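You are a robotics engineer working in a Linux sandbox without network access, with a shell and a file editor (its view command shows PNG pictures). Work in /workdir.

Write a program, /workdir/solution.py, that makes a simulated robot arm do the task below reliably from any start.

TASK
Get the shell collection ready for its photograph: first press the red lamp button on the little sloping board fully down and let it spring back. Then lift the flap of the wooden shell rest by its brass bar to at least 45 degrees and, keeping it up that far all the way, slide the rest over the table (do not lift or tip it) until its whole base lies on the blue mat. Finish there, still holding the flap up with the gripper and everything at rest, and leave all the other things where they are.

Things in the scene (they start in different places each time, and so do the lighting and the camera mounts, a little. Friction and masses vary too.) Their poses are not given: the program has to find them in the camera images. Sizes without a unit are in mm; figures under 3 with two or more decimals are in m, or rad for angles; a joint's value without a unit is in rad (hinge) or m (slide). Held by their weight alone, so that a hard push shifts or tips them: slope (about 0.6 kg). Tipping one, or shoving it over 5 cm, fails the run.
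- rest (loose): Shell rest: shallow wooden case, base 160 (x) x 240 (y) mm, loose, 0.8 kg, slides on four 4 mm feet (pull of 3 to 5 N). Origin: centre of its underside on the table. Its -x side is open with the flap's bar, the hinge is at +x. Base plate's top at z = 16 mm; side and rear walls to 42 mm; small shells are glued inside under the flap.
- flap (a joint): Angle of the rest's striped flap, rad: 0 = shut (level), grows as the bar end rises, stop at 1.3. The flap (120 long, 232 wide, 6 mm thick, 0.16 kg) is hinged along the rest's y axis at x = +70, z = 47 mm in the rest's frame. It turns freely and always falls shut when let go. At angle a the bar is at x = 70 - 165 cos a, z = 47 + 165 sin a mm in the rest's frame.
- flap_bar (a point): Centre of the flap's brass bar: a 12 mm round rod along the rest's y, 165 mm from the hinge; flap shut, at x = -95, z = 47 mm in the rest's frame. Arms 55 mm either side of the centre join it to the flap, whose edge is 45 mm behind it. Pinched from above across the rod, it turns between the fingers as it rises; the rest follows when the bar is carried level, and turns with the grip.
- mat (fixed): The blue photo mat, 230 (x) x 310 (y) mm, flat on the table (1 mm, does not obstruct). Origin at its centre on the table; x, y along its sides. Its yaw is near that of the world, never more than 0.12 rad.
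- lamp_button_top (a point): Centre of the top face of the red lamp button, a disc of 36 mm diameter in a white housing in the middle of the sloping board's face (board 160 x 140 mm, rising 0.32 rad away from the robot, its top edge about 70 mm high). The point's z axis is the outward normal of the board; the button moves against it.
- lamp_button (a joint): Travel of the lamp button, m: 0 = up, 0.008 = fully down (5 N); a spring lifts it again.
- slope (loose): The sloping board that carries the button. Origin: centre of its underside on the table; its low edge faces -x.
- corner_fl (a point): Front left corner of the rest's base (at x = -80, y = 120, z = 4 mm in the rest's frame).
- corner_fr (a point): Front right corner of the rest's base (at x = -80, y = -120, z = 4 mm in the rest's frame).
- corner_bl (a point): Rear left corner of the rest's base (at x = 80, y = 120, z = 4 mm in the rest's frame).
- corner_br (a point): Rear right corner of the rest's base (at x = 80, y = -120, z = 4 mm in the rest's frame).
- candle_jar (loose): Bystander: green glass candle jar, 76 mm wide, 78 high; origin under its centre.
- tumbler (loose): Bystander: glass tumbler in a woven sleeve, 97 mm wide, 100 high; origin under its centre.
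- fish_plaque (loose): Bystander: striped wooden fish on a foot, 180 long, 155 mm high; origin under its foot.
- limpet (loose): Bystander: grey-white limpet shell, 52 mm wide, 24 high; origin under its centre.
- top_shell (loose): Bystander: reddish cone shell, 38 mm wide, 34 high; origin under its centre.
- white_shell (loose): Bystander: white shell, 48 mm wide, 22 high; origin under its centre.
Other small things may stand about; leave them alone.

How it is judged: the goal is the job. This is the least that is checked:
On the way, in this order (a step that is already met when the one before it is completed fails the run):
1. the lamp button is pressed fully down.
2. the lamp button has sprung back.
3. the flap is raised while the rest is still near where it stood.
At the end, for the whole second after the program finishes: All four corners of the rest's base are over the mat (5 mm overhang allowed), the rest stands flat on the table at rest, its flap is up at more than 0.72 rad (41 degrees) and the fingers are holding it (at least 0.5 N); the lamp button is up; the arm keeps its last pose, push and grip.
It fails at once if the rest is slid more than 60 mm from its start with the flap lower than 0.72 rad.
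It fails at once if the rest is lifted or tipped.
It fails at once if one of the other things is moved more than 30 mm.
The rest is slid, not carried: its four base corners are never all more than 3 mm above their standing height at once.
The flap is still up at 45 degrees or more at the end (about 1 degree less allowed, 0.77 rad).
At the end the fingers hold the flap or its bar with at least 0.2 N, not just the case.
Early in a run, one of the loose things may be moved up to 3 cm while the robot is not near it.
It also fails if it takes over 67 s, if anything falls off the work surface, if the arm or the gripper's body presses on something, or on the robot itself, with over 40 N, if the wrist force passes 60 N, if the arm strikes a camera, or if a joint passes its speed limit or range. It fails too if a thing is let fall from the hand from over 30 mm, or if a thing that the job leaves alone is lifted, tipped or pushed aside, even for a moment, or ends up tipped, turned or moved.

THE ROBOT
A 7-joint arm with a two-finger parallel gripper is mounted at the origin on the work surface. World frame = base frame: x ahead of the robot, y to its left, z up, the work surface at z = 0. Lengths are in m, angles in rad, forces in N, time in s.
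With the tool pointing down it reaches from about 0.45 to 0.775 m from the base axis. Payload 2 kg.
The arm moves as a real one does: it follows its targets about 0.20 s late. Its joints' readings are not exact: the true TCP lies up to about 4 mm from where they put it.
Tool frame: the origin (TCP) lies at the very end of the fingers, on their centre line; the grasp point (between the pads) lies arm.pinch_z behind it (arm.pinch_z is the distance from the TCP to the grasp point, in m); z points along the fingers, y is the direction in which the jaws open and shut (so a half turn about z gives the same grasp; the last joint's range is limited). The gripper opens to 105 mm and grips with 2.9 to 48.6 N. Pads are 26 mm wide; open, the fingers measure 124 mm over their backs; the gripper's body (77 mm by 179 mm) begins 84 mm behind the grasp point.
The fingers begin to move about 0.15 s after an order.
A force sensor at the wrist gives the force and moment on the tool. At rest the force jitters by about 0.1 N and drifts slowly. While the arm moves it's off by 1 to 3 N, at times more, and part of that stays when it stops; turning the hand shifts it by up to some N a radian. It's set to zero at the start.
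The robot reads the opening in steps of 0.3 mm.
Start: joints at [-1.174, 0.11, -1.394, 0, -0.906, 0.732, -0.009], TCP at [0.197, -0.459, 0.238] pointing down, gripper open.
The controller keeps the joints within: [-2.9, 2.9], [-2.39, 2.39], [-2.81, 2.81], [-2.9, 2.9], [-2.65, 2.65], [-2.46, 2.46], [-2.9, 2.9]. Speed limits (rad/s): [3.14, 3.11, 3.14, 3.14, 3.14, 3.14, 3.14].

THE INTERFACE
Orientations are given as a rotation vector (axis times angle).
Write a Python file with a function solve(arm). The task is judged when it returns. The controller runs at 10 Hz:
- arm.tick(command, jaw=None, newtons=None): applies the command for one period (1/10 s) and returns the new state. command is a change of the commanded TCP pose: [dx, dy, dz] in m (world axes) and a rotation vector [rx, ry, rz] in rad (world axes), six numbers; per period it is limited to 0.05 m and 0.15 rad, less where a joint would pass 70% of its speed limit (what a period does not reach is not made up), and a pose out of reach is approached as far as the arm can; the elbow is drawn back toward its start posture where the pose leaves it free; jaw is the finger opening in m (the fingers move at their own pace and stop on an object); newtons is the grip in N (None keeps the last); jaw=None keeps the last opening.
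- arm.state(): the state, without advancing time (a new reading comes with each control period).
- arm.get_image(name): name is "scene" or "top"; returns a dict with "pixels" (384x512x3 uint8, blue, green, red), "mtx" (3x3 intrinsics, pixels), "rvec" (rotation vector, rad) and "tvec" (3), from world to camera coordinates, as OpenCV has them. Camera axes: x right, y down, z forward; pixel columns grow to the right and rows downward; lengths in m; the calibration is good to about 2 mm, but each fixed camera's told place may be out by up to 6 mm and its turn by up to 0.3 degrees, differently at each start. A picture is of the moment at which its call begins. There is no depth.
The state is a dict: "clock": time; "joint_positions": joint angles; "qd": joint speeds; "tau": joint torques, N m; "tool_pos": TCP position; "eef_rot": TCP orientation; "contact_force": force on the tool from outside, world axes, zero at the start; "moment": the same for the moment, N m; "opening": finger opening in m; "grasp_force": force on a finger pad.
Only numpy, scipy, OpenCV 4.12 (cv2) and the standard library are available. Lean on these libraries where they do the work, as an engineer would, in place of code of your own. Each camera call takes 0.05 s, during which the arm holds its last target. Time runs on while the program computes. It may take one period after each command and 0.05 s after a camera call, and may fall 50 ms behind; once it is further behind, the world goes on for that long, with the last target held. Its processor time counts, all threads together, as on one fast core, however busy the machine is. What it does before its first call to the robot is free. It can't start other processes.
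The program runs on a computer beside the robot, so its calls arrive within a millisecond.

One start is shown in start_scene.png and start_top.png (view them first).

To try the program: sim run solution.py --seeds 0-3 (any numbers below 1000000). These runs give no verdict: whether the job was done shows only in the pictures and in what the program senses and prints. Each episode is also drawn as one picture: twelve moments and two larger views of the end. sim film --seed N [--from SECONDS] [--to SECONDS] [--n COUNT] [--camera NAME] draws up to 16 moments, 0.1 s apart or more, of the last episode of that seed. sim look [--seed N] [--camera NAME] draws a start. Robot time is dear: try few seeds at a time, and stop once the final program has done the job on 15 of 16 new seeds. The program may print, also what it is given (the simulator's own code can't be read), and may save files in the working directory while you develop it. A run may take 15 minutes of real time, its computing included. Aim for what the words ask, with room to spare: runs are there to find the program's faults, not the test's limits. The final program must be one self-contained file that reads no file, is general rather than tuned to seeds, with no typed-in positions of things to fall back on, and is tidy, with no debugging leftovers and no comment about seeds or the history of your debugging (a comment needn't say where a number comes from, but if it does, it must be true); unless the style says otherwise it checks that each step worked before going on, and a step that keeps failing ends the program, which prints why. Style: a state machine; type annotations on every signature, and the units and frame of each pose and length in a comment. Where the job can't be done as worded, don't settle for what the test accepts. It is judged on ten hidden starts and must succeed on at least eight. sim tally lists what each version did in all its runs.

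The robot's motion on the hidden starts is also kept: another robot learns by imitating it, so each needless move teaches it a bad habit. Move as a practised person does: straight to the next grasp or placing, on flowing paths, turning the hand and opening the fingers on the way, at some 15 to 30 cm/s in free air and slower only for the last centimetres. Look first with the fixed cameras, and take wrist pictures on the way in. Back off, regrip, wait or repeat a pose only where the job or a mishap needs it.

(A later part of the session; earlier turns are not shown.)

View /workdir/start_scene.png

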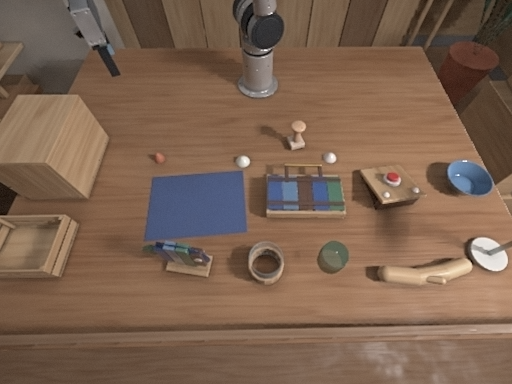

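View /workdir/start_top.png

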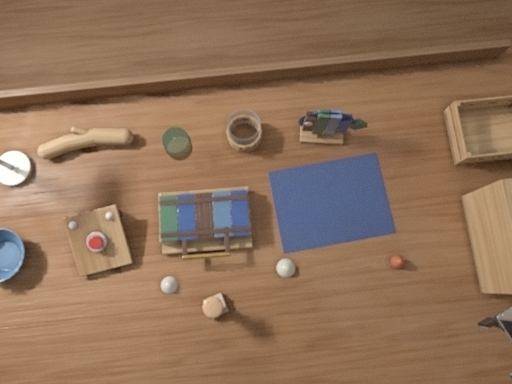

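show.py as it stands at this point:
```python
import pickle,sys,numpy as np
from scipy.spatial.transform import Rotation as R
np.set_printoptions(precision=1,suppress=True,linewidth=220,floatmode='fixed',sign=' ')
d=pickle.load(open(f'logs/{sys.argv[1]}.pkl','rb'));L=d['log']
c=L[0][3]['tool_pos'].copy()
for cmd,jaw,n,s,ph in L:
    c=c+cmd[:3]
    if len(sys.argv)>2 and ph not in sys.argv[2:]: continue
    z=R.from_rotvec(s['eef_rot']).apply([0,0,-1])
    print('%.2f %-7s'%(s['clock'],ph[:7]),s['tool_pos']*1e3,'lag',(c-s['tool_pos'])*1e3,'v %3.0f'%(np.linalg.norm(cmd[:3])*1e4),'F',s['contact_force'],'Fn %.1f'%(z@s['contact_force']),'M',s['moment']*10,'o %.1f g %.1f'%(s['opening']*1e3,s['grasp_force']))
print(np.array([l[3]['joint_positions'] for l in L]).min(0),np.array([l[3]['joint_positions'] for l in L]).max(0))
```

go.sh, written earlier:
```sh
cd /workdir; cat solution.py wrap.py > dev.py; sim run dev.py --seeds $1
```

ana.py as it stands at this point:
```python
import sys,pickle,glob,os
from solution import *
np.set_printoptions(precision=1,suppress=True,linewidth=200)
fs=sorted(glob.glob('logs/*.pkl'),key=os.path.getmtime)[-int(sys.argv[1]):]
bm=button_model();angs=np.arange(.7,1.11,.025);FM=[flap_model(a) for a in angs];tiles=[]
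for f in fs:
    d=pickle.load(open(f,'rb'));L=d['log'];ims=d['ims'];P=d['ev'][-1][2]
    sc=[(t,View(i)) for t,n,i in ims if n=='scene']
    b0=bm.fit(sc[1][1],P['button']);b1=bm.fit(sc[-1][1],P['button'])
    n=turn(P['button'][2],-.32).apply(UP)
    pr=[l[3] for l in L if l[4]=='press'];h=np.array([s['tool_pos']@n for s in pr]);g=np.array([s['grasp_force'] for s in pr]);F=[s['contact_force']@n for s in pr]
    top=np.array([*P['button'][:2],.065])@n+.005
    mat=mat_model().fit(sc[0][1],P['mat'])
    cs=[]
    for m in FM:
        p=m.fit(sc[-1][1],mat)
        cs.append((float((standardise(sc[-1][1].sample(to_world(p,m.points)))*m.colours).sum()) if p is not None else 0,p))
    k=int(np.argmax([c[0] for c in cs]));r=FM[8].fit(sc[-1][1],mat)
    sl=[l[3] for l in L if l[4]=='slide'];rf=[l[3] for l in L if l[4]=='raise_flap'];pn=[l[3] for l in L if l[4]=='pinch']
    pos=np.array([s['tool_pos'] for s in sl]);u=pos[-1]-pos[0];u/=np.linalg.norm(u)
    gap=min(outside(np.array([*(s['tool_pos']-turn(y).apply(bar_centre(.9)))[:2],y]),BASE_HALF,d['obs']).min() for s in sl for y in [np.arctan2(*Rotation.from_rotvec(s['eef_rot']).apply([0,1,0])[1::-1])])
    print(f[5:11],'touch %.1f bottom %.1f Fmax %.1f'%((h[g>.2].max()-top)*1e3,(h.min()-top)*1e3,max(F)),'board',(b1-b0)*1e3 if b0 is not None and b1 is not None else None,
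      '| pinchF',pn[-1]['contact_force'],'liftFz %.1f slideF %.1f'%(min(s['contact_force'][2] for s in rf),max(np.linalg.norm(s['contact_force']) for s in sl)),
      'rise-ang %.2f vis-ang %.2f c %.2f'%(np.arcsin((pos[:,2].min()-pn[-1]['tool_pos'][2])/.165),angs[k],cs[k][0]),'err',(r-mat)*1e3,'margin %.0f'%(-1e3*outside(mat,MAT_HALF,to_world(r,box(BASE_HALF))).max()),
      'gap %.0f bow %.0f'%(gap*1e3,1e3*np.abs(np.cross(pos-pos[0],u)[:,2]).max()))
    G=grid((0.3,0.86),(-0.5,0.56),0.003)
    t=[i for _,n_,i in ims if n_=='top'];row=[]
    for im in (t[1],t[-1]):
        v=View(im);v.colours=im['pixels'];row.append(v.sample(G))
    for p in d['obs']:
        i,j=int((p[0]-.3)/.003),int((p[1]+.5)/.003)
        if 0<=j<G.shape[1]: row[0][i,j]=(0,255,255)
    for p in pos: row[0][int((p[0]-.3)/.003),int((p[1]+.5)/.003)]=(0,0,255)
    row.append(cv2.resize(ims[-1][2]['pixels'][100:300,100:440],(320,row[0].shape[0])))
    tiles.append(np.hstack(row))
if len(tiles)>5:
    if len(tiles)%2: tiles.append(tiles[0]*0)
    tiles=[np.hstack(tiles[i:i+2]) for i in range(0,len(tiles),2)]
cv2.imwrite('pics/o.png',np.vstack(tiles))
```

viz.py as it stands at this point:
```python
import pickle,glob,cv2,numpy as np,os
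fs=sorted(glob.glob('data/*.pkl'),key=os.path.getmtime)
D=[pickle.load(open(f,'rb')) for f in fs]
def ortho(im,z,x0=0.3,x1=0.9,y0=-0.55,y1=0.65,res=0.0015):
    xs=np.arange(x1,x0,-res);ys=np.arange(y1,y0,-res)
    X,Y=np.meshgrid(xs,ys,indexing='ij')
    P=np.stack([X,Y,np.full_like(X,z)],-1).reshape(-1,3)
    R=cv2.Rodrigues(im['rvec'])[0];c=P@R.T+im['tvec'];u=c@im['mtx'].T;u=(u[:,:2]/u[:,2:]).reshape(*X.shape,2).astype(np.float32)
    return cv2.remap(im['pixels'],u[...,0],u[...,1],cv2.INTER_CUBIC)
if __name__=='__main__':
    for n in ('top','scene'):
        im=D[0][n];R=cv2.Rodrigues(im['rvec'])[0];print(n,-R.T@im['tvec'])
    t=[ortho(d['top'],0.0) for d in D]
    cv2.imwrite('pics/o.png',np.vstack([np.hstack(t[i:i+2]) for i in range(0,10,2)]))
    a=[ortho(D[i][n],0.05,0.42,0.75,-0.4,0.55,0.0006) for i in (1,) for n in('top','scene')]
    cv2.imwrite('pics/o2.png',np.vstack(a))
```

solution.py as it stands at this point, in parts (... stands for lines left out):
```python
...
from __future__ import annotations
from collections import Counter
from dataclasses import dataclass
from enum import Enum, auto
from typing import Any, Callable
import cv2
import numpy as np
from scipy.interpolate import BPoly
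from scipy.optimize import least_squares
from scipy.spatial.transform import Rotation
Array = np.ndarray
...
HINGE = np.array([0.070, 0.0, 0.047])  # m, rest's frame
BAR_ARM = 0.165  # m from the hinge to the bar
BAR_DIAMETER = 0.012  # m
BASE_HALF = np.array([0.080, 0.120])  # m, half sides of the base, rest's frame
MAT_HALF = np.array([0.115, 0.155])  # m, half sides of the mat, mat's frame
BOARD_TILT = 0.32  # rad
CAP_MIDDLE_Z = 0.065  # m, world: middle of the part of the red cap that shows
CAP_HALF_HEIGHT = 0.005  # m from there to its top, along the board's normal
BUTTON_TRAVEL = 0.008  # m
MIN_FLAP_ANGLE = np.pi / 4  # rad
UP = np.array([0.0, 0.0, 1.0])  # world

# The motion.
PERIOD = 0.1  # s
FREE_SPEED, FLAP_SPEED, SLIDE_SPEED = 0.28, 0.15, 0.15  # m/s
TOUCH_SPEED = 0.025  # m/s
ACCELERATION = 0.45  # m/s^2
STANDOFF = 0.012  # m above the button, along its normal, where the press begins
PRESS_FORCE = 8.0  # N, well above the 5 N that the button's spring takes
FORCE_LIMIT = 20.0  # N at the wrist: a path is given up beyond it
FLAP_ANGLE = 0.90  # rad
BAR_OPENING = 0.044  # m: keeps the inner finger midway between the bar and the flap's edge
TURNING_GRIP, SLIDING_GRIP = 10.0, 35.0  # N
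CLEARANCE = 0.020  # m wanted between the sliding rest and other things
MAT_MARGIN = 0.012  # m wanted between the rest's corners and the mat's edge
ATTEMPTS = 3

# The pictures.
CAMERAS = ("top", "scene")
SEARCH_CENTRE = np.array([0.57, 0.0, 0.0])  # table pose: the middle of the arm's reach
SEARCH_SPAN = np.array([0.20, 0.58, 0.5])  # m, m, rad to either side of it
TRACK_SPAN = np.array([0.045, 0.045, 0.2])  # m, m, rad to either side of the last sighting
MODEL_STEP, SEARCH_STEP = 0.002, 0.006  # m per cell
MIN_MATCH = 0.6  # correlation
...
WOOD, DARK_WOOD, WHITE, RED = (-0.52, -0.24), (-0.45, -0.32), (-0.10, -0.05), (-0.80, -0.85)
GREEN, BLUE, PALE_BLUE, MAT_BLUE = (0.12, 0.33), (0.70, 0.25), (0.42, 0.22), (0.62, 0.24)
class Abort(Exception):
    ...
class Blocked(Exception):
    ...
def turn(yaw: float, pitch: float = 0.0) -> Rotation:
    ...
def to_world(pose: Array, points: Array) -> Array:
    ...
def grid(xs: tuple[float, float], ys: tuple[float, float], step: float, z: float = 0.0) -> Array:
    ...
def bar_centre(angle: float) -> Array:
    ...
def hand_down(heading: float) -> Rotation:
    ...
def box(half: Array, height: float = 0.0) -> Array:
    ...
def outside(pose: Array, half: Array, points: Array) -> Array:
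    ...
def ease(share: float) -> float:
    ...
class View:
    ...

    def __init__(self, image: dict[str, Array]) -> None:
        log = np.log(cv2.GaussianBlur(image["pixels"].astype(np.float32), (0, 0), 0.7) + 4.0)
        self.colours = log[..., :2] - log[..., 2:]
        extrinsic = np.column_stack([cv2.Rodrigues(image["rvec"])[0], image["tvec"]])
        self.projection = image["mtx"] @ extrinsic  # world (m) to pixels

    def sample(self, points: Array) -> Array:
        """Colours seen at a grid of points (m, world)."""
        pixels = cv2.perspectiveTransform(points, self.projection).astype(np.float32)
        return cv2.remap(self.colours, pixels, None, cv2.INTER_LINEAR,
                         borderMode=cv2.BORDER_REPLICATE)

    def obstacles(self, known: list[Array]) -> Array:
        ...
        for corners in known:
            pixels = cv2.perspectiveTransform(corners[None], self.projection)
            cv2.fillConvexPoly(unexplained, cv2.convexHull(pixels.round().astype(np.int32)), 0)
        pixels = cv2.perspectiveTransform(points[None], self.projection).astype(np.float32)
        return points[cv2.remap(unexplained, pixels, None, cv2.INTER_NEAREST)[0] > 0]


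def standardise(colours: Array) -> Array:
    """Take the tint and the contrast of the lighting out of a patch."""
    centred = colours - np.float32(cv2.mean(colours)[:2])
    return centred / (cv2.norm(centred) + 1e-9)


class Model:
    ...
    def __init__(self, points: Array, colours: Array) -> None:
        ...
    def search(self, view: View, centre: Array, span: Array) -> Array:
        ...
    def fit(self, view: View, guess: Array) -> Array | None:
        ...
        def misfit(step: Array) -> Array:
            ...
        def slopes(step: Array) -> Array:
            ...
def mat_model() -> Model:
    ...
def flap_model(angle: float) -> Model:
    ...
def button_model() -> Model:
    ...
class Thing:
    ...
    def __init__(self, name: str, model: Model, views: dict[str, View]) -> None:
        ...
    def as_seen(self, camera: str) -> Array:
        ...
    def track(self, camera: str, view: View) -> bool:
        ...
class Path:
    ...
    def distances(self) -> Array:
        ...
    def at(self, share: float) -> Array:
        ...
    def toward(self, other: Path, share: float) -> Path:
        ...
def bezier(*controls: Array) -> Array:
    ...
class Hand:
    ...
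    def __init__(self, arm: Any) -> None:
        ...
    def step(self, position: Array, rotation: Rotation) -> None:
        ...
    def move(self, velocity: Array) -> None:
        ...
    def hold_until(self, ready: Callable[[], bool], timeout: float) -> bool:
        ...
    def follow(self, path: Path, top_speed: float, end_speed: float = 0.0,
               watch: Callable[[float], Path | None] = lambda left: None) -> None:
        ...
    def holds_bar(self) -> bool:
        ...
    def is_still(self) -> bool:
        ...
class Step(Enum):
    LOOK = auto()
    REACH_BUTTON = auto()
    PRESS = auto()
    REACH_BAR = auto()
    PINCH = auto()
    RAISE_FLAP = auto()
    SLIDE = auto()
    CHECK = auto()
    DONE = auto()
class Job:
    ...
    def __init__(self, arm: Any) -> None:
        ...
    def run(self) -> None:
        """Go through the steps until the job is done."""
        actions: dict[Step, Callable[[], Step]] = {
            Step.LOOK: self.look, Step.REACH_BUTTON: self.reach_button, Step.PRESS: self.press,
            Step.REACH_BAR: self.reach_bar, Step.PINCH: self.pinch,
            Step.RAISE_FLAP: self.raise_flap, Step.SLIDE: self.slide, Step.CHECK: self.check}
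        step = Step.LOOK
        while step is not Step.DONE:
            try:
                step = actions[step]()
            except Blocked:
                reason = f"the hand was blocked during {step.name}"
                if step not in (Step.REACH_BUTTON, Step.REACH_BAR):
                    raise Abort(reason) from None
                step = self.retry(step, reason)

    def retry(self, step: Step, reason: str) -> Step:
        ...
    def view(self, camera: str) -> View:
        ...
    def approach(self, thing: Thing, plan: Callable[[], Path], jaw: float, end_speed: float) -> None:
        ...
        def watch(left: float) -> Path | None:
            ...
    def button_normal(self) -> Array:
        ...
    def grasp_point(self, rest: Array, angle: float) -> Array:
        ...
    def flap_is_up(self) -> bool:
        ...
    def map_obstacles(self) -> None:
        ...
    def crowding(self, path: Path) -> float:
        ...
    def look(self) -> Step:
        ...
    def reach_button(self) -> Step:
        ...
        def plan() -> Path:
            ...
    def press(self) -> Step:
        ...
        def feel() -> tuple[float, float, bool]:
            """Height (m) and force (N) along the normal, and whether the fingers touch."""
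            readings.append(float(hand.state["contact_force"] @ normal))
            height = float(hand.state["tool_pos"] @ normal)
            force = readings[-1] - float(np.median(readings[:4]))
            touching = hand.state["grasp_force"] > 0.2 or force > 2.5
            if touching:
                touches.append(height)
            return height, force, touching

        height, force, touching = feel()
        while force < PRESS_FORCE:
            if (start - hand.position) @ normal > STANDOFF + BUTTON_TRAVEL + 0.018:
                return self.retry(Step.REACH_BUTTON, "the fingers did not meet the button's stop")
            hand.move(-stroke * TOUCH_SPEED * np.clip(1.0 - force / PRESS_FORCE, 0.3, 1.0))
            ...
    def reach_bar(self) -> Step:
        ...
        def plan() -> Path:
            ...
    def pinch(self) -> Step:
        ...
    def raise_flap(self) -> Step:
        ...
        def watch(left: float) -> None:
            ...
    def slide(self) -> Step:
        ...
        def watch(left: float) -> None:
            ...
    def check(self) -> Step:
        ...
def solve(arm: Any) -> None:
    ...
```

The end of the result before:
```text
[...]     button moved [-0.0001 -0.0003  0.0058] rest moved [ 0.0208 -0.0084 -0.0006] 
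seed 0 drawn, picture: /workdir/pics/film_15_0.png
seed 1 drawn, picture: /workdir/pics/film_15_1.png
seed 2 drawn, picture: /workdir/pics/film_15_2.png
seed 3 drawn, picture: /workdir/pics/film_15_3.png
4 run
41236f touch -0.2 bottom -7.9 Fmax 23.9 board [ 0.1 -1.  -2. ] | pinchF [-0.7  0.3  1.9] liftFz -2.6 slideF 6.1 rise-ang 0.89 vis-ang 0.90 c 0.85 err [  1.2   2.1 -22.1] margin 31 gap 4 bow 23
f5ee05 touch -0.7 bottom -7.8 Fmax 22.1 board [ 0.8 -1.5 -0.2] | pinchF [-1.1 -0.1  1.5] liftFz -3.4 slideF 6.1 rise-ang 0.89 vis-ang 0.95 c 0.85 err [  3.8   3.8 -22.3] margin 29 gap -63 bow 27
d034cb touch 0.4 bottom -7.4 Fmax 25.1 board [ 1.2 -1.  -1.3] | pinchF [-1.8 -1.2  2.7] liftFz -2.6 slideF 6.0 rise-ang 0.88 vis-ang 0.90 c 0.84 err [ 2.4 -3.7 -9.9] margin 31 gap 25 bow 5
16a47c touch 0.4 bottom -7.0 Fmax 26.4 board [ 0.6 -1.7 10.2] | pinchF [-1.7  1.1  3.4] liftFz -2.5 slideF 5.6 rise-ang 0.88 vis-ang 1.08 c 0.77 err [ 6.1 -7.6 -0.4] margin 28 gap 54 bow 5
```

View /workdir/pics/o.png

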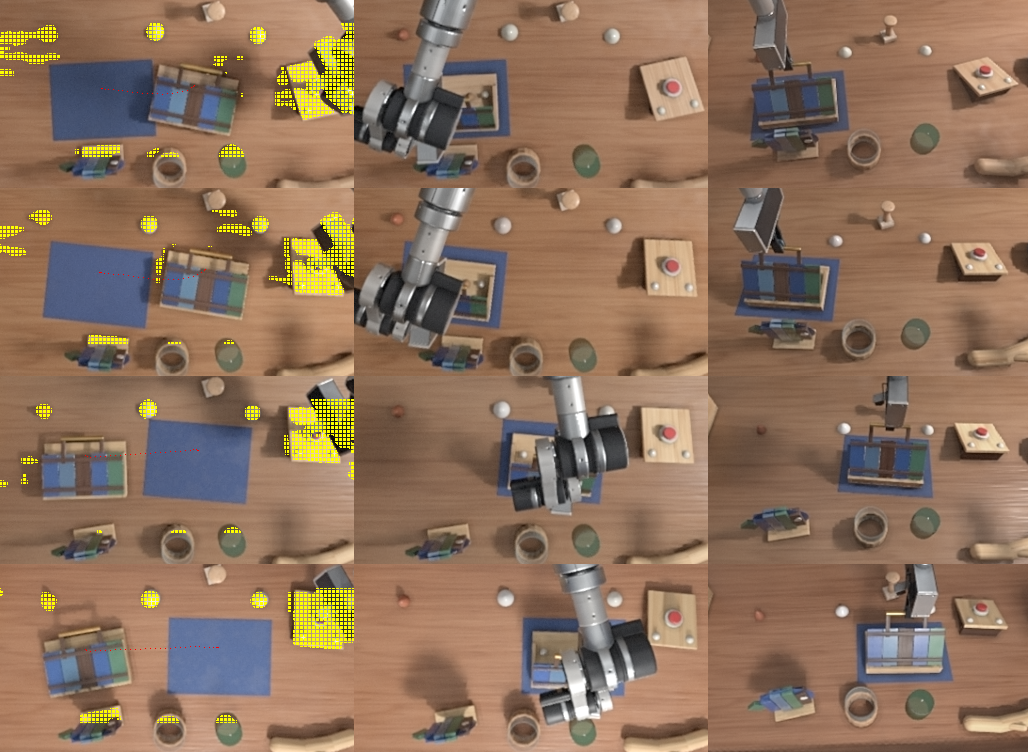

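```bash
cd /workdir; python3 show.py 16a47c | sed -n 40,68p; python3 show.py 16a47c | sed -n 86,112p;  python3 show.py 16a47c | tail -14
```

```text
4.20 reach_b [ 436.1  415.7  149.3] lag [  6.9  19.7 -38.7] v 195 F [-0.6  0.3  0.6] Fn 0.8 M [ 0.9  2.3  0.2] o 0.6 g 0.0
4.30 reach_b [ 437.3  426.9  131.3] lag [ 10.2   9.0 -35.1] v 151 F [ 1.2  1.0 -0.2] Fn -0.5 M [ 0.9  2.4  0.1] o 0.6 g 0.0
4.40 reach_b [ 440.6  432.6  114.8] lag [ 10.2   3.0 -28.7] v 106 F [-0.6  0.9  1.5] Fn 1.6 M [ 0.5  2.5  0.0] o 0.6 g 0.0
4.50 reach_b [ 444.6  437.7  102.5] lag [  7.8  -2.3 -21.4] v  52 F [ 0.1  1.0  0.7] Fn 0.7 M [ 0.5  2.3  0.1] o 0.6 g 0.0
4.60 press   [ 448.2  439.8   93.5] lag [  4.6  -4.5 -14.9] v  25 F [ 0.8  0.1  1.0] Fn 0.7 M [ 0.6  2.3  0.3] o 0.6 g 0.0
4.70 press   [ 450.6  438.3   86.5] lag [  2.6  -3.0 -10.3] v  25 F [ 0.7 -0.7 -0.8] Fn -1.0 M [ 0.3  2.3  0.0] o 0.6 g 0.0
4.80 press   [ 452.0  436.8   81.7] lag [ 1.6 -1.5 -7.9] v  25 F [ 0.0  0.3  0.6] Fn 0.6 M [ 0.3  2.3 -0.0] o 0.6 g 0.0
4.90 press   [ 453.0  436.1   78.2] lag [ 1.0 -0.8 -6.9] v  25 F [-0.1  0.2  0.5] Fn 0.5 M [ 0.5  2.2 -0.1] o 0.6 g 0.0
5.00 press   [ 453.6  435.6   75.1] lag [ 0.7 -0.4 -6.3] v  25 F [-0.5 -0.4  0.7] Fn 0.8 M [ 0.3  2.2 -0.0] o 0.6 g 0.0
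5.10 press   [ 454.1  435.3   72.3] lag [ 0.7 -0.1 -5.9] v  24 F [-0.1  0.6  0.3] Fn 0.3 M [ 0.4  2.3  0.0] o 0.6 g 0.0
5.20 press   [ 454.7  435.1   69.7] lag [ 0.5 -0.0 -5.8] v  25 F [-0.4  0.2  2.4] Fn 2.4 M [-0.1  1.3 -0.2] o 0.6 g 0.9
5.30 press   [ 455.4  435.1   67.5] lag [ 0.1 -0.0 -5.6] v  20 F [-0.1 -0.7  3.6] Fn 3.4 M [-1.1 -0.2 -0.5] o 0.6 g 1.4
5.40 press   [ 456.0  435.0   65.5] lag [-0.3  0.0 -5.1] v  16 F [ 0.6 -1.2  4.3] Fn 3.9 M [-2.0 -2.5 -0.7] o 0.6 g 1.9
5.50 press   [ 456.6  435.0   63.6] lag [-0.6  0.0 -4.7] v  15 F [ 1.4 -1.7  5.8] Fn 5.0 M [-2.9 -5.0 -1.0] o 0.6 g 2.3
5.60 press   [ 456.9  435.0   62.7] lag [-0.8  0.0 -4.9] v  11 F [-4.6 -2.6 20.2] Fn 20.5 M [-6.5 -2.5 -2.1] o 0.6 g 10.1
5.75 press   [ 457.0  435.0   62.6] lag [-2.0  0.2 -1.3] v  38 F [-7.5 -3.2 25.4] Fn 26.4 M [-8.2  0.2 -2.7] o 0.6 g 13.0
5.85 press   [ 457.0  435.0   62.6] lag [-3.2  0.3  2.3] v  37 F [-7.5 -3.3 25.5] Fn 26.4 M [-8.2  0.1 -2.7] o 0.6 g 13.0
5.95 press   [ 457.0  435.0   62.7] lag [-4.3  0.4  5.8] v  37 F [-7.2 -3.1 22.3] Fn 23.4 M [-7.5  1.1 -2.5] o 0.6 g 11.5
6.05 press   [ 456.9  435.0   63.2] lag [-5.5  0.5  8.8] v  37 F [-2.7  0.4  4.6] Fn 5.3 M [ 1.5  4.9  0.4] o 0.6 g 2.4
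6.15 press   [ 456.8  434.5   65.1] lag [-6.6  1.1 10.4] v  37 F [-1.4  2.8  3.1] Fn 3.5 M [ 5.1  3.0  1.6] o 0.6 g 1.9
6.25 press   [ 455.4  433.0   69.0] lag [-6.2  2.7 10.2] v  37 F [ 0.1  2.8  3.0] Fn 2.9 M [ 4.0  0.2  1.2] o 0.6 g 1.0
6.35 reach_b [ 451.8  430.7   72.6] lag [-5.0  3.3 14.2] v  82 F [-0.9 -0.0 -0.6] Fn -0.3 M [ 0.2  2.5 -0.0] o 0.6 g 0.0
6.45 reach_b [ 448.7  430.7   78.0] lag [-4.1 -4.6 18.3] v 126 F [ 0.4  0.4 -1.0] Fn -1.0 M [ 0.6  2.4  0.0] o 0.6 g 0.0
6.55 reach_b [ 447.2  430.1   88.5] lag [ -4.0 -18.6  16.8] v 172 F [-0.4  1.9  0.6] Fn 0.8 M [ 0.5  2.3  0.1] o 0.6 g 0.0
6.65 reach_b [ 444.8  426.2  100.6] lag [ -2.0 -35.0  12.7] v 217 F [-0.2  0.3  0.5] Fn 0.5 M [ 1.2  2.3  0.3] o 4.2 g 0.0
6.75 reach_b [ 442.4  411.3  109.2] lag [  0.9 -45.3  11.1] v 262 F [ 0.4  0.6  0.8] Fn 0.7 M [ 0.7  2.4  0.2] o 19.4 g 0.0
6.85 reach_b [ 441.8  390.4  116.8] lag [  2.5 -51.8   9.2] v 280 F [-0.4  1.6 -1.3] Fn -1.0 M [ 0.7  2.3  0.1] o 36.6 g 0.0
6.95 reach_b [ 442.6  366.2  123.9] lag [  3.1 -55.2   6.8] v 280 F [-2.9  1.0  0.9] Fn 1.8 M [ 0.6  2.2  0.1] o 43.2 g 0.0
7.05 reach_b [ 444.0  339.8  129.8] lag [  3.5 -56.4   4.7] v 280 F [ 1.1  0.7 -0.6] Fn -0.8 M [ 0.4  2.0 -0.1] o 43.8 g 0.0
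8.90 reach_b [ 488.7 -168.5  140.7] lag [  5.8 -47.1 -14.2] v 279 F [-1.2 -1.1 -1.9] Fn -1.9 M [-0.1 -0.0 -0.0] o 44.0 g 0.0
9.00 reach_b [ 491.2 -189.6  135.9] lag [  5.9 -49.2 -24.4] v 278 F [-0.5 -0.4 -0.6] Fn -0.6 M [ 0.2 -0.0 -0.0] o 44.0 g 0.0
9.10 reach_b [ 494.0 -211.9  126.8] lag [  4.3 -38.2 -36.8] v 243 F [-0.0 -1.5  0.4] Fn 0.4 M [-0.3 -0.2  0.1] o 44.0 g 0.0
9.20 reach_b [ 495.1 -229.9  111.4] lag [  3.5 -22.7 -41.2] v 200 F [ 1.2 -0.2  1.9] Fn 1.9 M [-0.6 -0.2 -0.0] o 44.0 g 0.0
9.30 reach_b [ 498.2 -242.0   94.7] lag [  0.5 -11.1 -40.0] v 156 F [ 0.8  0.8  0.5] Fn 0.5 M [-0.3 -0.0  0.0] o 44.0 g 0.0
9.40 reach_b [ 500.8 -248.7   77.0] lag [ -2.1  -4.4 -33.4] v 111 F [-0.5  0.3 -1.1] Fn -1.1 M [-0.4 -0.4  0.0] o 44.0 g 0.0
9.50 reach_b [ 499.5 -250.5   59.8] lag [ -0.9  -2.6 -22.8] v  66 F [-0.4 -0.0 -1.3] Fn -1.3 M [ 0.1 -0.1  0.0] o 44.0 g 0.0
9.60 reach_b [ 498.8 -251.3   47.7] lag [ -0.1  -1.7 -12.2] v  15 F [-0.6  1.0  0.2] Fn 0.2 M [ 0.1 -0.2 -0.0] o 44.0 g 0.0
9.70 pinch   [ 498.6 -252.1   41.1] lag [ 0.0 -1.0 -5.6] v   0 F [ 0.5 -0.0  0.3] Fn 0.3 M [ 0.1 -0.1 -0.0] o 44.0 g 0.0
9.80 pinch   [ 498.9 -252.7   38.4] lag [-0.2 -0.4 -2.9] v   0 F [-0.4 -0.3  0.9] Fn 0.9 M [ 0.0 -0.1  0.1] o 40.2 g 0.0
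9.90 pinch   [ 499.1 -253.1   37.5] lag [-0.4  0.0 -2.0] v   0 F [-0.5 -0.0 -0.0] Fn -0.0 M [ 0.1 -0.1  0.1] o 25.2 g 0.0
10.00 pinch   [ 499.6 -253.4   37.1] lag [-1.0  0.3 -1.6] v   0 F [-1.7  1.1  3.4] Fn 3.4 M [ 4.0  3.4  1.0] o 11.6 g 10.0
10.10 raise_f [ 499.6 -253.4   37.0] lag [-0.9  0.3  3.0] v  45 F [-1.5  1.1  4.0] Fn 4.0 M [ 2.3  2.4  1.0] o 11.6 g 10.0
10.20 raise_f [ 499.6 -253.4   37.0] lag [-0.4  0.4 11.9] v  90 F [-1.4  1.0  4.1] Fn 4.1 M [ 2.2  2.3  1.0] o 11.6 g 10.0
10.30 raise_f [ 498.7 -252.9   38.2] lag [  2.2   0.2  24.2] v 135 F [ 3.6 -1.3 -1.5] Fn -1.5 M [-1.0 -4.5  0.5] o 11.6 g 10.0
10.40 raise_f [ 497.0 -252.0   47.1] lag [ 6.9 -0.1 29.9] v 150 F [ 1.9  1.2 -2.5] Fn -2.5 M [ 2.5 -2.0  0.2] o 11.6 g 10.0
10.50 raise_f [ 498.5 -252.8   61.8] lag [  9.7   1.5  29.6] v 150 F [ 0.4  1.7 -2.0] Fn -2.0 M [ 3.7  2.6  0.6] o 11.6 g 10.0
10.60 raise_f [ 502.3 -254.1   77.4] lag [ 11.6   3.8  27.8] v 150 F [ 0.1  1.2 -1.4] Fn -1.4 M [ 2.9  4.5  1.1] o 11.6 g 10.0
10.70 raise_f [ 507.6 -253.4   92.3] lag [ 13.1   4.4  26.2] v 150 F [-2.9 -0.4  0.3] Fn 0.3 M [ 0.5  5.9  1.0] o 11.6 g 10.0
10.80 raise_f [ 514.4 -252.0  106.5] lag [ 14.3   4.5  24.6] v 150 F [-3.3  1.5 -1.2] Fn -1.2 M [-0.2  5.4  0.7] o 11.6 g 10.0
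10.90 raise_f [ 521.8 -250.7  121.5] lag [ 16.0   4.8  21.4] v 150 F [-1.2  2.4 -0.3] Fn -0.3 M [ 3.7  3.2  0.6] o 11.6 g 10.0
11.00 raise_f [ 530.8 -249.4  136.4] lag [ 16.9   5.3  17.3] v 147 F [-0.5  0.6 -0.7] Fn -0.7 M [ 4.1  2.1  0.5] o 11.6 g 10.0
11.10 raise_f [ 539.6 -247.8  148.4] lag [ 15.5   5.0  12.2] v 102 F [-2.2  0.7  0.1] Fn 0.2 M [ 2.1  4.3  0.6] o 11.6 g 10.0
11.20 raise_f [ 547.9 -246.2  158.0] lag [ 12.2   4.4   6.7] v  65 F [-2.5  0.9  1.4] Fn 1.4 M [ 1.6  5.5  0.7] o 11.6 g 10.0
11.35 slide   [ 556.8 -244.1  165.8] lag [ 3.0 13.3 -1.0] v 110 F [-1.1 -0.7 -1.9] Fn -1.8 M [-3.4  7.6  0.1] o 11.4 g 35.0
11.45 slide   [ 559.5 -239.1  165.8] lag [-0.1 23.3 -1.1] v 150 F [-0.1 -3.0 -4.1] Fn -4.1 M [-4.5  4.4 -0.8] o 11.4 g 35.0
11.55 slide   [ 561.0 -228.8  165.2] lag [-2.1 28.0 -0.4] v 150 F [ 0.3 -3.2 -2.4] Fn -2.4 M [-4.9  2.0 -0.8] o 11.4 g 35.0
13.35 slide   [ 551.1   40.5  165.4] lag [ 0.4 28.6 -0.6] v 150 F [ 0.9 -1.9 -4.4] Fn -4.4 M [-2.3  2.8 -0.5] o 11.4 g 35.0
13.45 slide   [ 549.8   55.4  165.4] lag [ 1.3 28.7 -0.6] v 150 F [-0.7 -2.7 -3.4] Fn -3.4 M [-2.0  2.6 -0.4] o 11.4 g 35.0
13.55 slide   [ 548.4   70.2  165.4] lag [ 2.3 28.9 -0.7] v 150 F [-0.6 -1.1 -2.8] Fn -2.8 M [-2.2  3.4 -0.6] o 11.4 g 35.0
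13.65 slide   [ 548.8   85.1  165.6] lag [ 1.4 29.0 -0.9] v 150 F [ 1.5 -1.4 -4.9] Fn -4.9 M [-1.7  2.3 -0.4] o 11.4 g 35.0
13.75 slide   [ 548.6   99.9  165.4] lag [ 1.2 29.1 -0.7] v 150 F [ 0.9 -2.2 -2.9] Fn -2.9 M [-2.4  3.7 -0.7] o 11.4 g 35.0
13.85 slide   [ 549.3  115.0  165.3] lag [ 0.2 27.2 -0.5] v 132 F [ 0.7 -0.8 -5.5] Fn -5.5 M [-1.9  3.1 -0.3] o 11.4 g 35.0
13.95 slide   [ 549.4  129.2  165.2] lag [-0.2 21.7 -0.5] v  87 F [-1.0 -0.4 -4.0] Fn -4.0 M [-1.4  3.1 -0.4] o 11.4 g 35.0
14.05 slide   [ 549.3  141.0  165.2] lag [-0.1 13.9 -0.4] v  40 F [ 0.0 -1.8 -2.7] Fn -2.7 M [-0.9  3.1 -0.3] o 11.4 g 35.0
14.15 slide   [ 549.1  148.9  165.2] lag [ 0.0  6.0 -0.4] v   0 F [ 0.7 -0.6 -3.3] Fn -3.3 M [-0.9  3.1 -0.3] o 11.4 g 35.0
14.25 slide   [ 549.0  152.6  165.2] lag [ 0.1  2.2 -0.4] v   0 F [ 0.0 -1.2 -3.0] Fn -3.0 M [-1.3  3.1 -0.4] o 11.4 g 35.0
14.35 slide   [ 549.0  153.8  165.3] lag [ 0.1  1.1 -0.5] v   0 F [-0.3 -1.3 -3.8] Fn -3.8 M [-1.8  3.1 -0.3] o 11.4 g 35.0
14.45 slide   [ 549.1  154.1  165.3] lag [ 0.0  0.7 -0.6] v   0 F [-0.6 -1.2 -4.2] Fn -4.2 M [-1.8  3.1 -0.2] o 11.4 g 35.0
14.55 slide   [ 549.1  154.3  165.4] lag [ 0.0  0.6 -0.6] v   0 F [-0.4 -1.3 -4.1] Fn -4.1 M [-1.9  3.2 -0.3] o 11.4 g 35.0
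[-1.2 -0.2 -1.7 -0.3 -0.9  0.4 -0.0] [ 0.9  0.4 -1.2  0.0 -0.6  0.7  2.2]
```

```bash
cd /workdir; python3 - <<'E'
s=open('solution.py').read()
def rep(a,b):
    global s
    assert s.count(a)==1,a
    s=s.replace(a,b)
rep("TOUCH_SPEED = 0.025  # m/s","TOUCH_SPEED, PRESS_SPEED = 0.025, 0.007  # m/s, up to the button and once on it")
rep("TOUCH_SPEED * np.clip(1.0 - force / PRESS_FORCE, 0.3, 1.0))","(PRESS_SPEED if touching else TOUCH_SPEED))")
rep("CLEARANCE = 0.020","CLEARANCE = 0.015")
rep('''        self.colours = log[..., :2] - log[..., 2:]
''','''        self.colours = log[..., :2] - log[..., 2:]
        self.brightness = log[..., 1].copy()
''')
a=s.index("    def sample(self");b=s.index("def standardise")
s=s[:a]+'''    def read(self, layer: Array, points: Array) -> Array:
        """Values that a picture-sized layer has at a grid of points (m, world)."""
        pixels = cv2.perspectiveTransform(points, self.projection).astype(np.float32)
        return cv2.remap(layer, pixels, None, cv2.INTER_LINEAR, borderMode=cv2.BORDER_REPLICATE)

    def sample(self, points: Array) -> Array:
        """Colours seen at a grid of points (m, world)."""
        return self.read(self.colours, points)

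    def obstacles(self, known: list[Array]) -> Array:
        """Points (m, world) that do not look like bare table, outside the known boxes (m, world)."""
        unexplained = np.ones_like(self.brightness)
        for corners in known:
            pixels = cv2.perspectiveTransform(corners[None], self.projection)
            cv2.fillConvexPoly(unexplained, cv2.convexHull(pixels.round().astype(np.int32)), 0.0)
        low, high = SEARCH_CENTRE - SEARCH_SPAN, SEARCH_CENTRE + SEARCH_SPAN
        area = grid((low[0], high[0]), (low[1], high[1]), 0.004)
        free = self.read(unexplained, area) > 0.99
        green = cv2.GaussianBlur(self.sample(area)[..., 1], (0, 0), 1.0)
        light = self.read(self.brightness, area)
        green, light = green - np.median(green[free]), light - np.median(light[free])
        odd = free & ((np.abs(green) > 0.15) | ((green > 0.06) & (light > 0.0)))  # not mere shadow
        return area[cv2.morphologyEx(odd.astype(np.uint8), cv2.MORPH_OPEN, np.ones((3, 3))) > 0]


'''+s[b:]
open('solution.py','w').write(s)
E
cat > t3.py <<'E'
from viz import *
from solution import *
out=[];M=flap_model(0),mat_model()
pics=[(d['top'],d['scene']) for d in D]
for f in glob.glob('logs/*.pkl'):
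    ims=pickle.load(open(f,'rb'))['ims'];pics.append(([i for _,n,i in ims if n=='top'][1],None))
for top,_ in pics:
    v=View(top);r,m=[Thing('',k,{'top':v}).pose for k in M]
    obs=v.obstacles([to_world(r,box(BASE_HALF+.008,.05)),to_world(r,box(np.array([.014,.07]))+bar_centre(0)),to_world(m,box(MAT_HALF+.008))])
    im=v.read(top['pixels'],grid((0.3,0.86),(-0.6,0.6),0.003))
    for p in obs: im[int((p[0]-.3)/.003),int((p[1]+.6)/.003)]=(0,255,255)
    out.append(im)
while len(out)%3: out.append(out[0]*0)
cv2.imwrite('pics/o.png',np.vstack([np.hstack(out[i:i+3]) for i in range(0,len(out),3)]))
out=[]
for f in glob.glob('logs/*.pkl'):
    d=pickle.load(open(f,'rb'));im=d['ims'][-1][2];v=View(im);r=flap_model(.9).fit(v,d['ev'][-1][2]['mat'])
    big=cv2.resize(im['pixels'],None,fx=6,fy=6,interpolation=cv2.INTER_CUBIC)
    P=lambda p:(cv2.perspectiveTransform(to_world(r,np.array(p,float))[None],v.projection)[0]*6+2.5).astype(int)
    for p in P([[.08,y,z] for y in(-.12,.12) for z in(.004,.042)]): cv2.circle(big,tuple(p),3,(0,255,255),-1)
    for a,c in((.785,(0,0,255)),(.9,(0,255,0)),(1.05,(255,0,0))):
        for p in P([bar_centre(a)+[0,y,0] for y in(-.06,.06)]): cv2.circle(big,tuple(p),3,c,-1)
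    c=P([[0,0,.08]])[0];out.append(big[c[1]-230:c[1]+230,c[0]-350:c[0]+350])
cv2.imwrite('pics/o2.png',np.vstack([np.hstack(out[:2]),np.hstack(out[2:4])]))
E
python3 t3.py
```

View /workdir/pics/o.png

View /workdir/pics/o2.png

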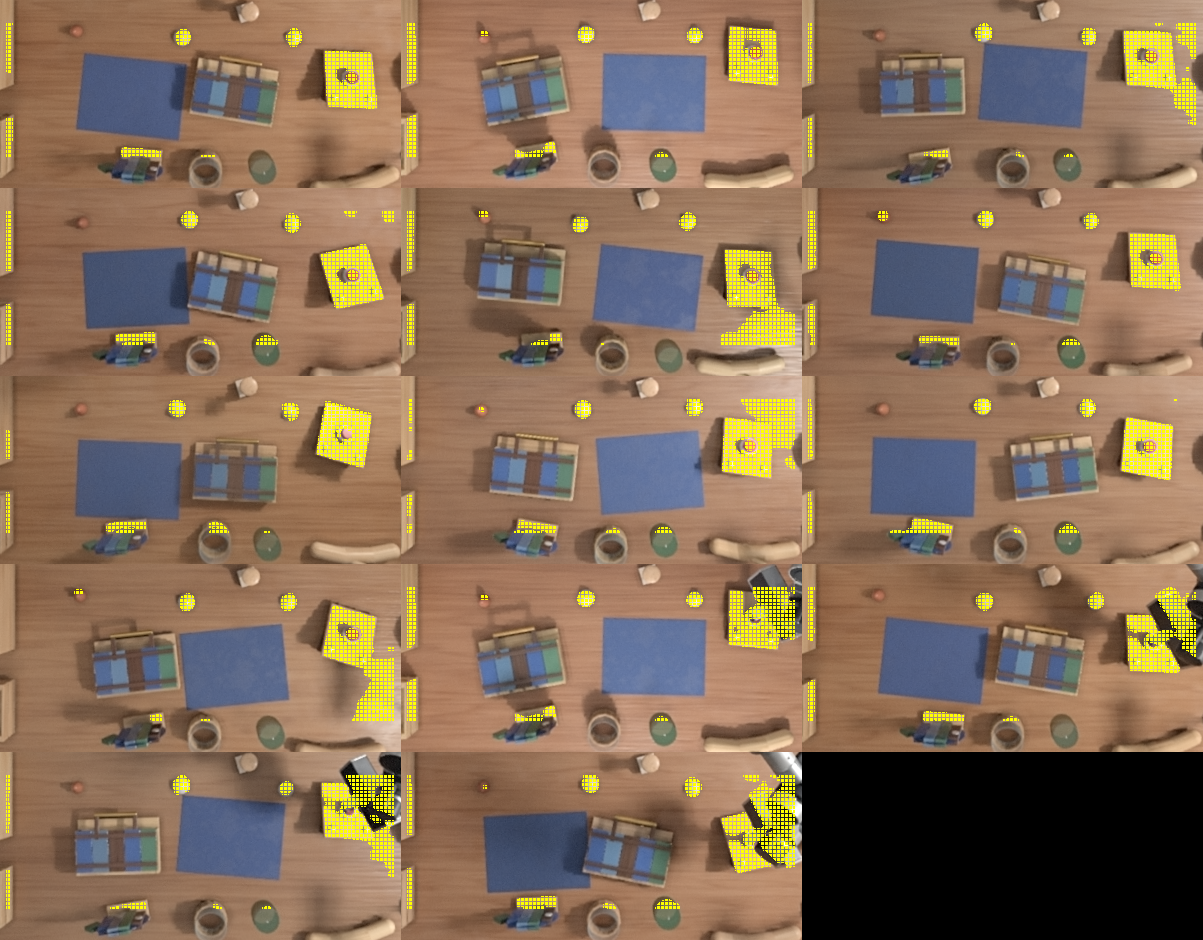

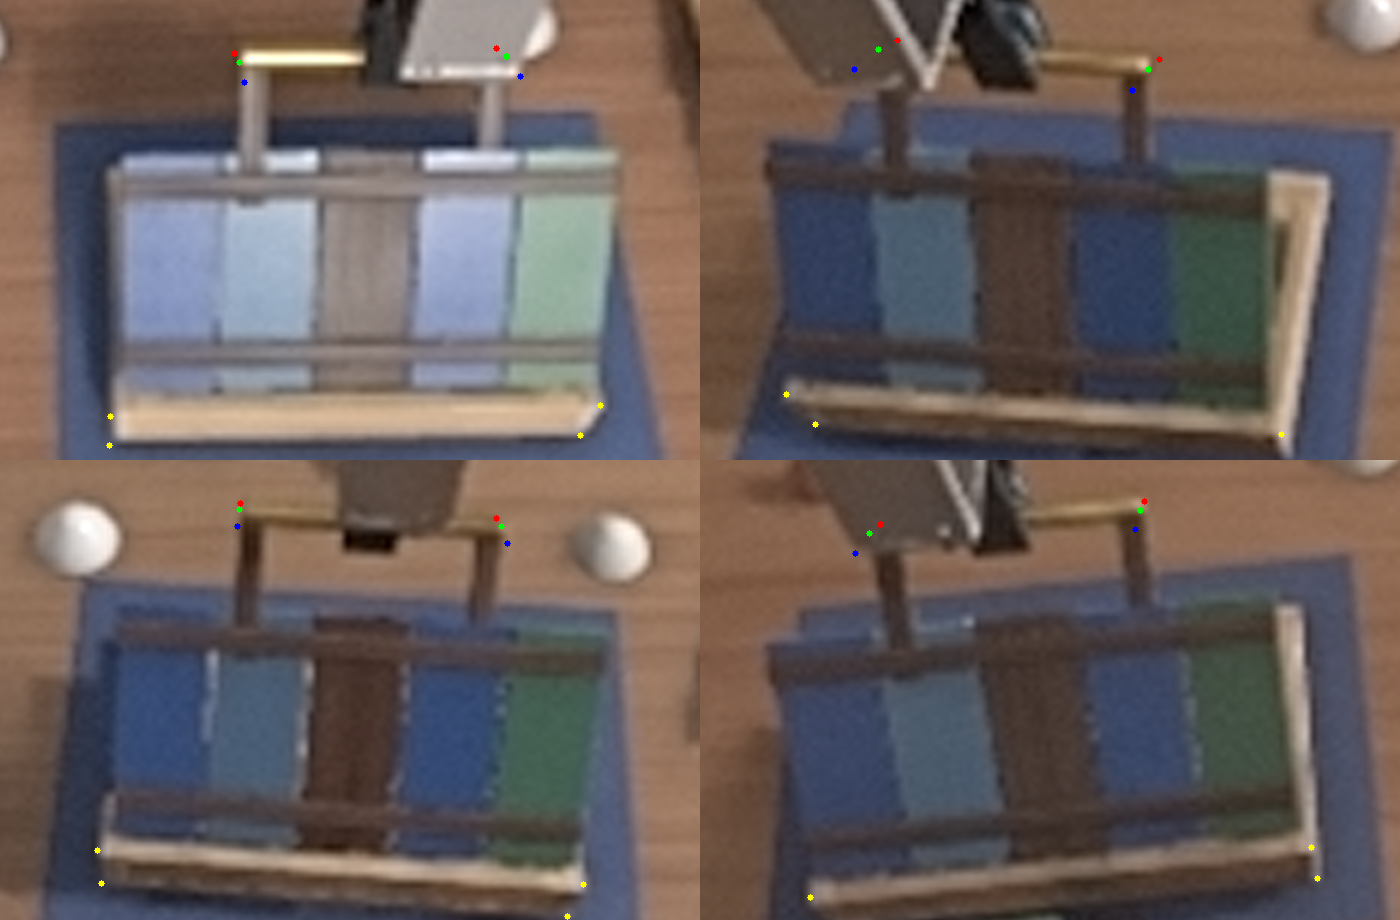

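```bash
cd /workdir; python3 - <<'E'
s=open('solution.py').read()
def rep(a,b):
    global s
    assert s.count(a)==1,a
    s=s.replace(a,b)
rep('''                    raise Abort(reason) from None
''','''                    raise Abort(reason) from None
                for _ in range(5):
                    self.hand.move(2 * TOUCH_SPEED * UP)
''')
open('solution.py','w').write(s)
E
bash go.sh 10-13 | grep -v -e first -e drawn; python3 ana.py 4
```

View /workdir/pics/o.png

```text
seed 10: ran (14.45 s, 0.05 s of it while the program computed)
  peaks (forces smoothed over 0.04 s; joint_speed as a share of its limit): {'wrist_N': 15.82, 'joint_speed': 0.22}
  printed:
    Done: button pressed, rest on the mat, flap held up.
    log 768447 look@0.0 reach_button@0.1 press@4.5 reach_bar@6.3 pinch@8.4 raise_flap@8.8 slide@10.1 check@13.0 end 13.1
    button moved [-0.     -0.0001  0.007 ] rest moved [ 0.0065 -0.0197 -0.0007] 
seed 11: ran (14.25 s, 0.05 s of it while the program computed)
  peaks (forces smoothed over 0.04 s; joint_speed as a share of its limit): {'wrist_N': 17.87, 'joint_speed': 0.23}
  printed:
    Done: button pressed, rest on the mat, flap held up.
    log ce18ea look@0.0 reach_button@0.1 press@4.4 reach_bar@6.5 pinch@8.3 raise_flap@8.7 slide@9.9 check@12.8 end 12.8
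    button moved [-0.0001 -0.0001  0.0031] rest moved [-0.0084  0.0254 -0.0012] 
seed 12: ran (16.0 s, 0.2 s of it while the program computed)
  peaks (forces smoothed over 0.04 s; joint_speed as a share of its limit): {'wrist_N': 14.84, 'joint_speed': 0.23}
  printed:
    Done: button pressed, rest on the mat, flap held up.
    log 046cd0 look@0.0 reach_button@0.2 press@4.6 reach_bar@6.5 pinch@9.7 raise_flap@10.1 slide@11.3 check@14.6 end 14.6
    button moved [0.0001 0.     0.0016] rest moved [-0.0127  0.0092  0.0012] 
seed 13: ran (15.82 s, 0.12 s of it while the program computed)
  peaks (forces smoothed over 0.04 s; joint_speed as a share of its limit): {'wrist_N': 12.85, 'joint_speed': 0.23}
  printed:
    Done: button pressed, rest on the mat, flap held up.
    log 7d2d52 look@0.0 reach_button@0.2 press@4.5 reach_bar@6.5 pinch@9.6 raise_flap@10.0 slide@11.2 check@14.4 end 14.4
    button moved [-0.0002 -0.0002  0.0098] rest moved [-0.0062 -0.027  -0.0004] 
4 run
ce18ea touch -1.7 bottom -9.3 Fmax 17.9 board [ 0.6 -1.8 -2.4] | pinchF [-2.5  0.2  4.9] liftFz -2.5 slideF 4.7 rise-ang 0.87 vis-ang 0.90 c 0.85 err [  0.6   4.6 -14.3] margin 29 gap 23 bow 6
768447 touch -0.7 bottom -7.8 Fmax 15.9 board [ 0.3 -2.6 -0.8] | pinchF [-3.   0.4  3.1] liftFz -2.6 slideF 6.3 rise-ang 0.89 vis-ang 0.83 c 0.91 err [  0.9   3.7 -11.8] margin 30 gap 55 bow 5
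7d2d52 touch 1.1 bottom -6.7 Fmax 12.3 board [ 0.7 -1.9 -3.3] | pinchF [-0.6  0.4  2.5] liftFz -2.0 slideF 6.2 rise-ang 0.89 vis-ang 0.95 c 0.82 err [  4.3  -3.4 -13.1] margin 29 gap 40 bow 5
046cd0 touch 1.2 bottom -6.5 Fmax 14.4 board [ 0.4 -2.6  3.8] | pinchF [-2.2  0.5  3.1] liftFz -2.1 slideF 4.2 rise-ang 0.89 vis-ang 0.85 c 0.87 err [ 3.2 -6.3 -7.1] margin 28 gap 35 bow 4
```

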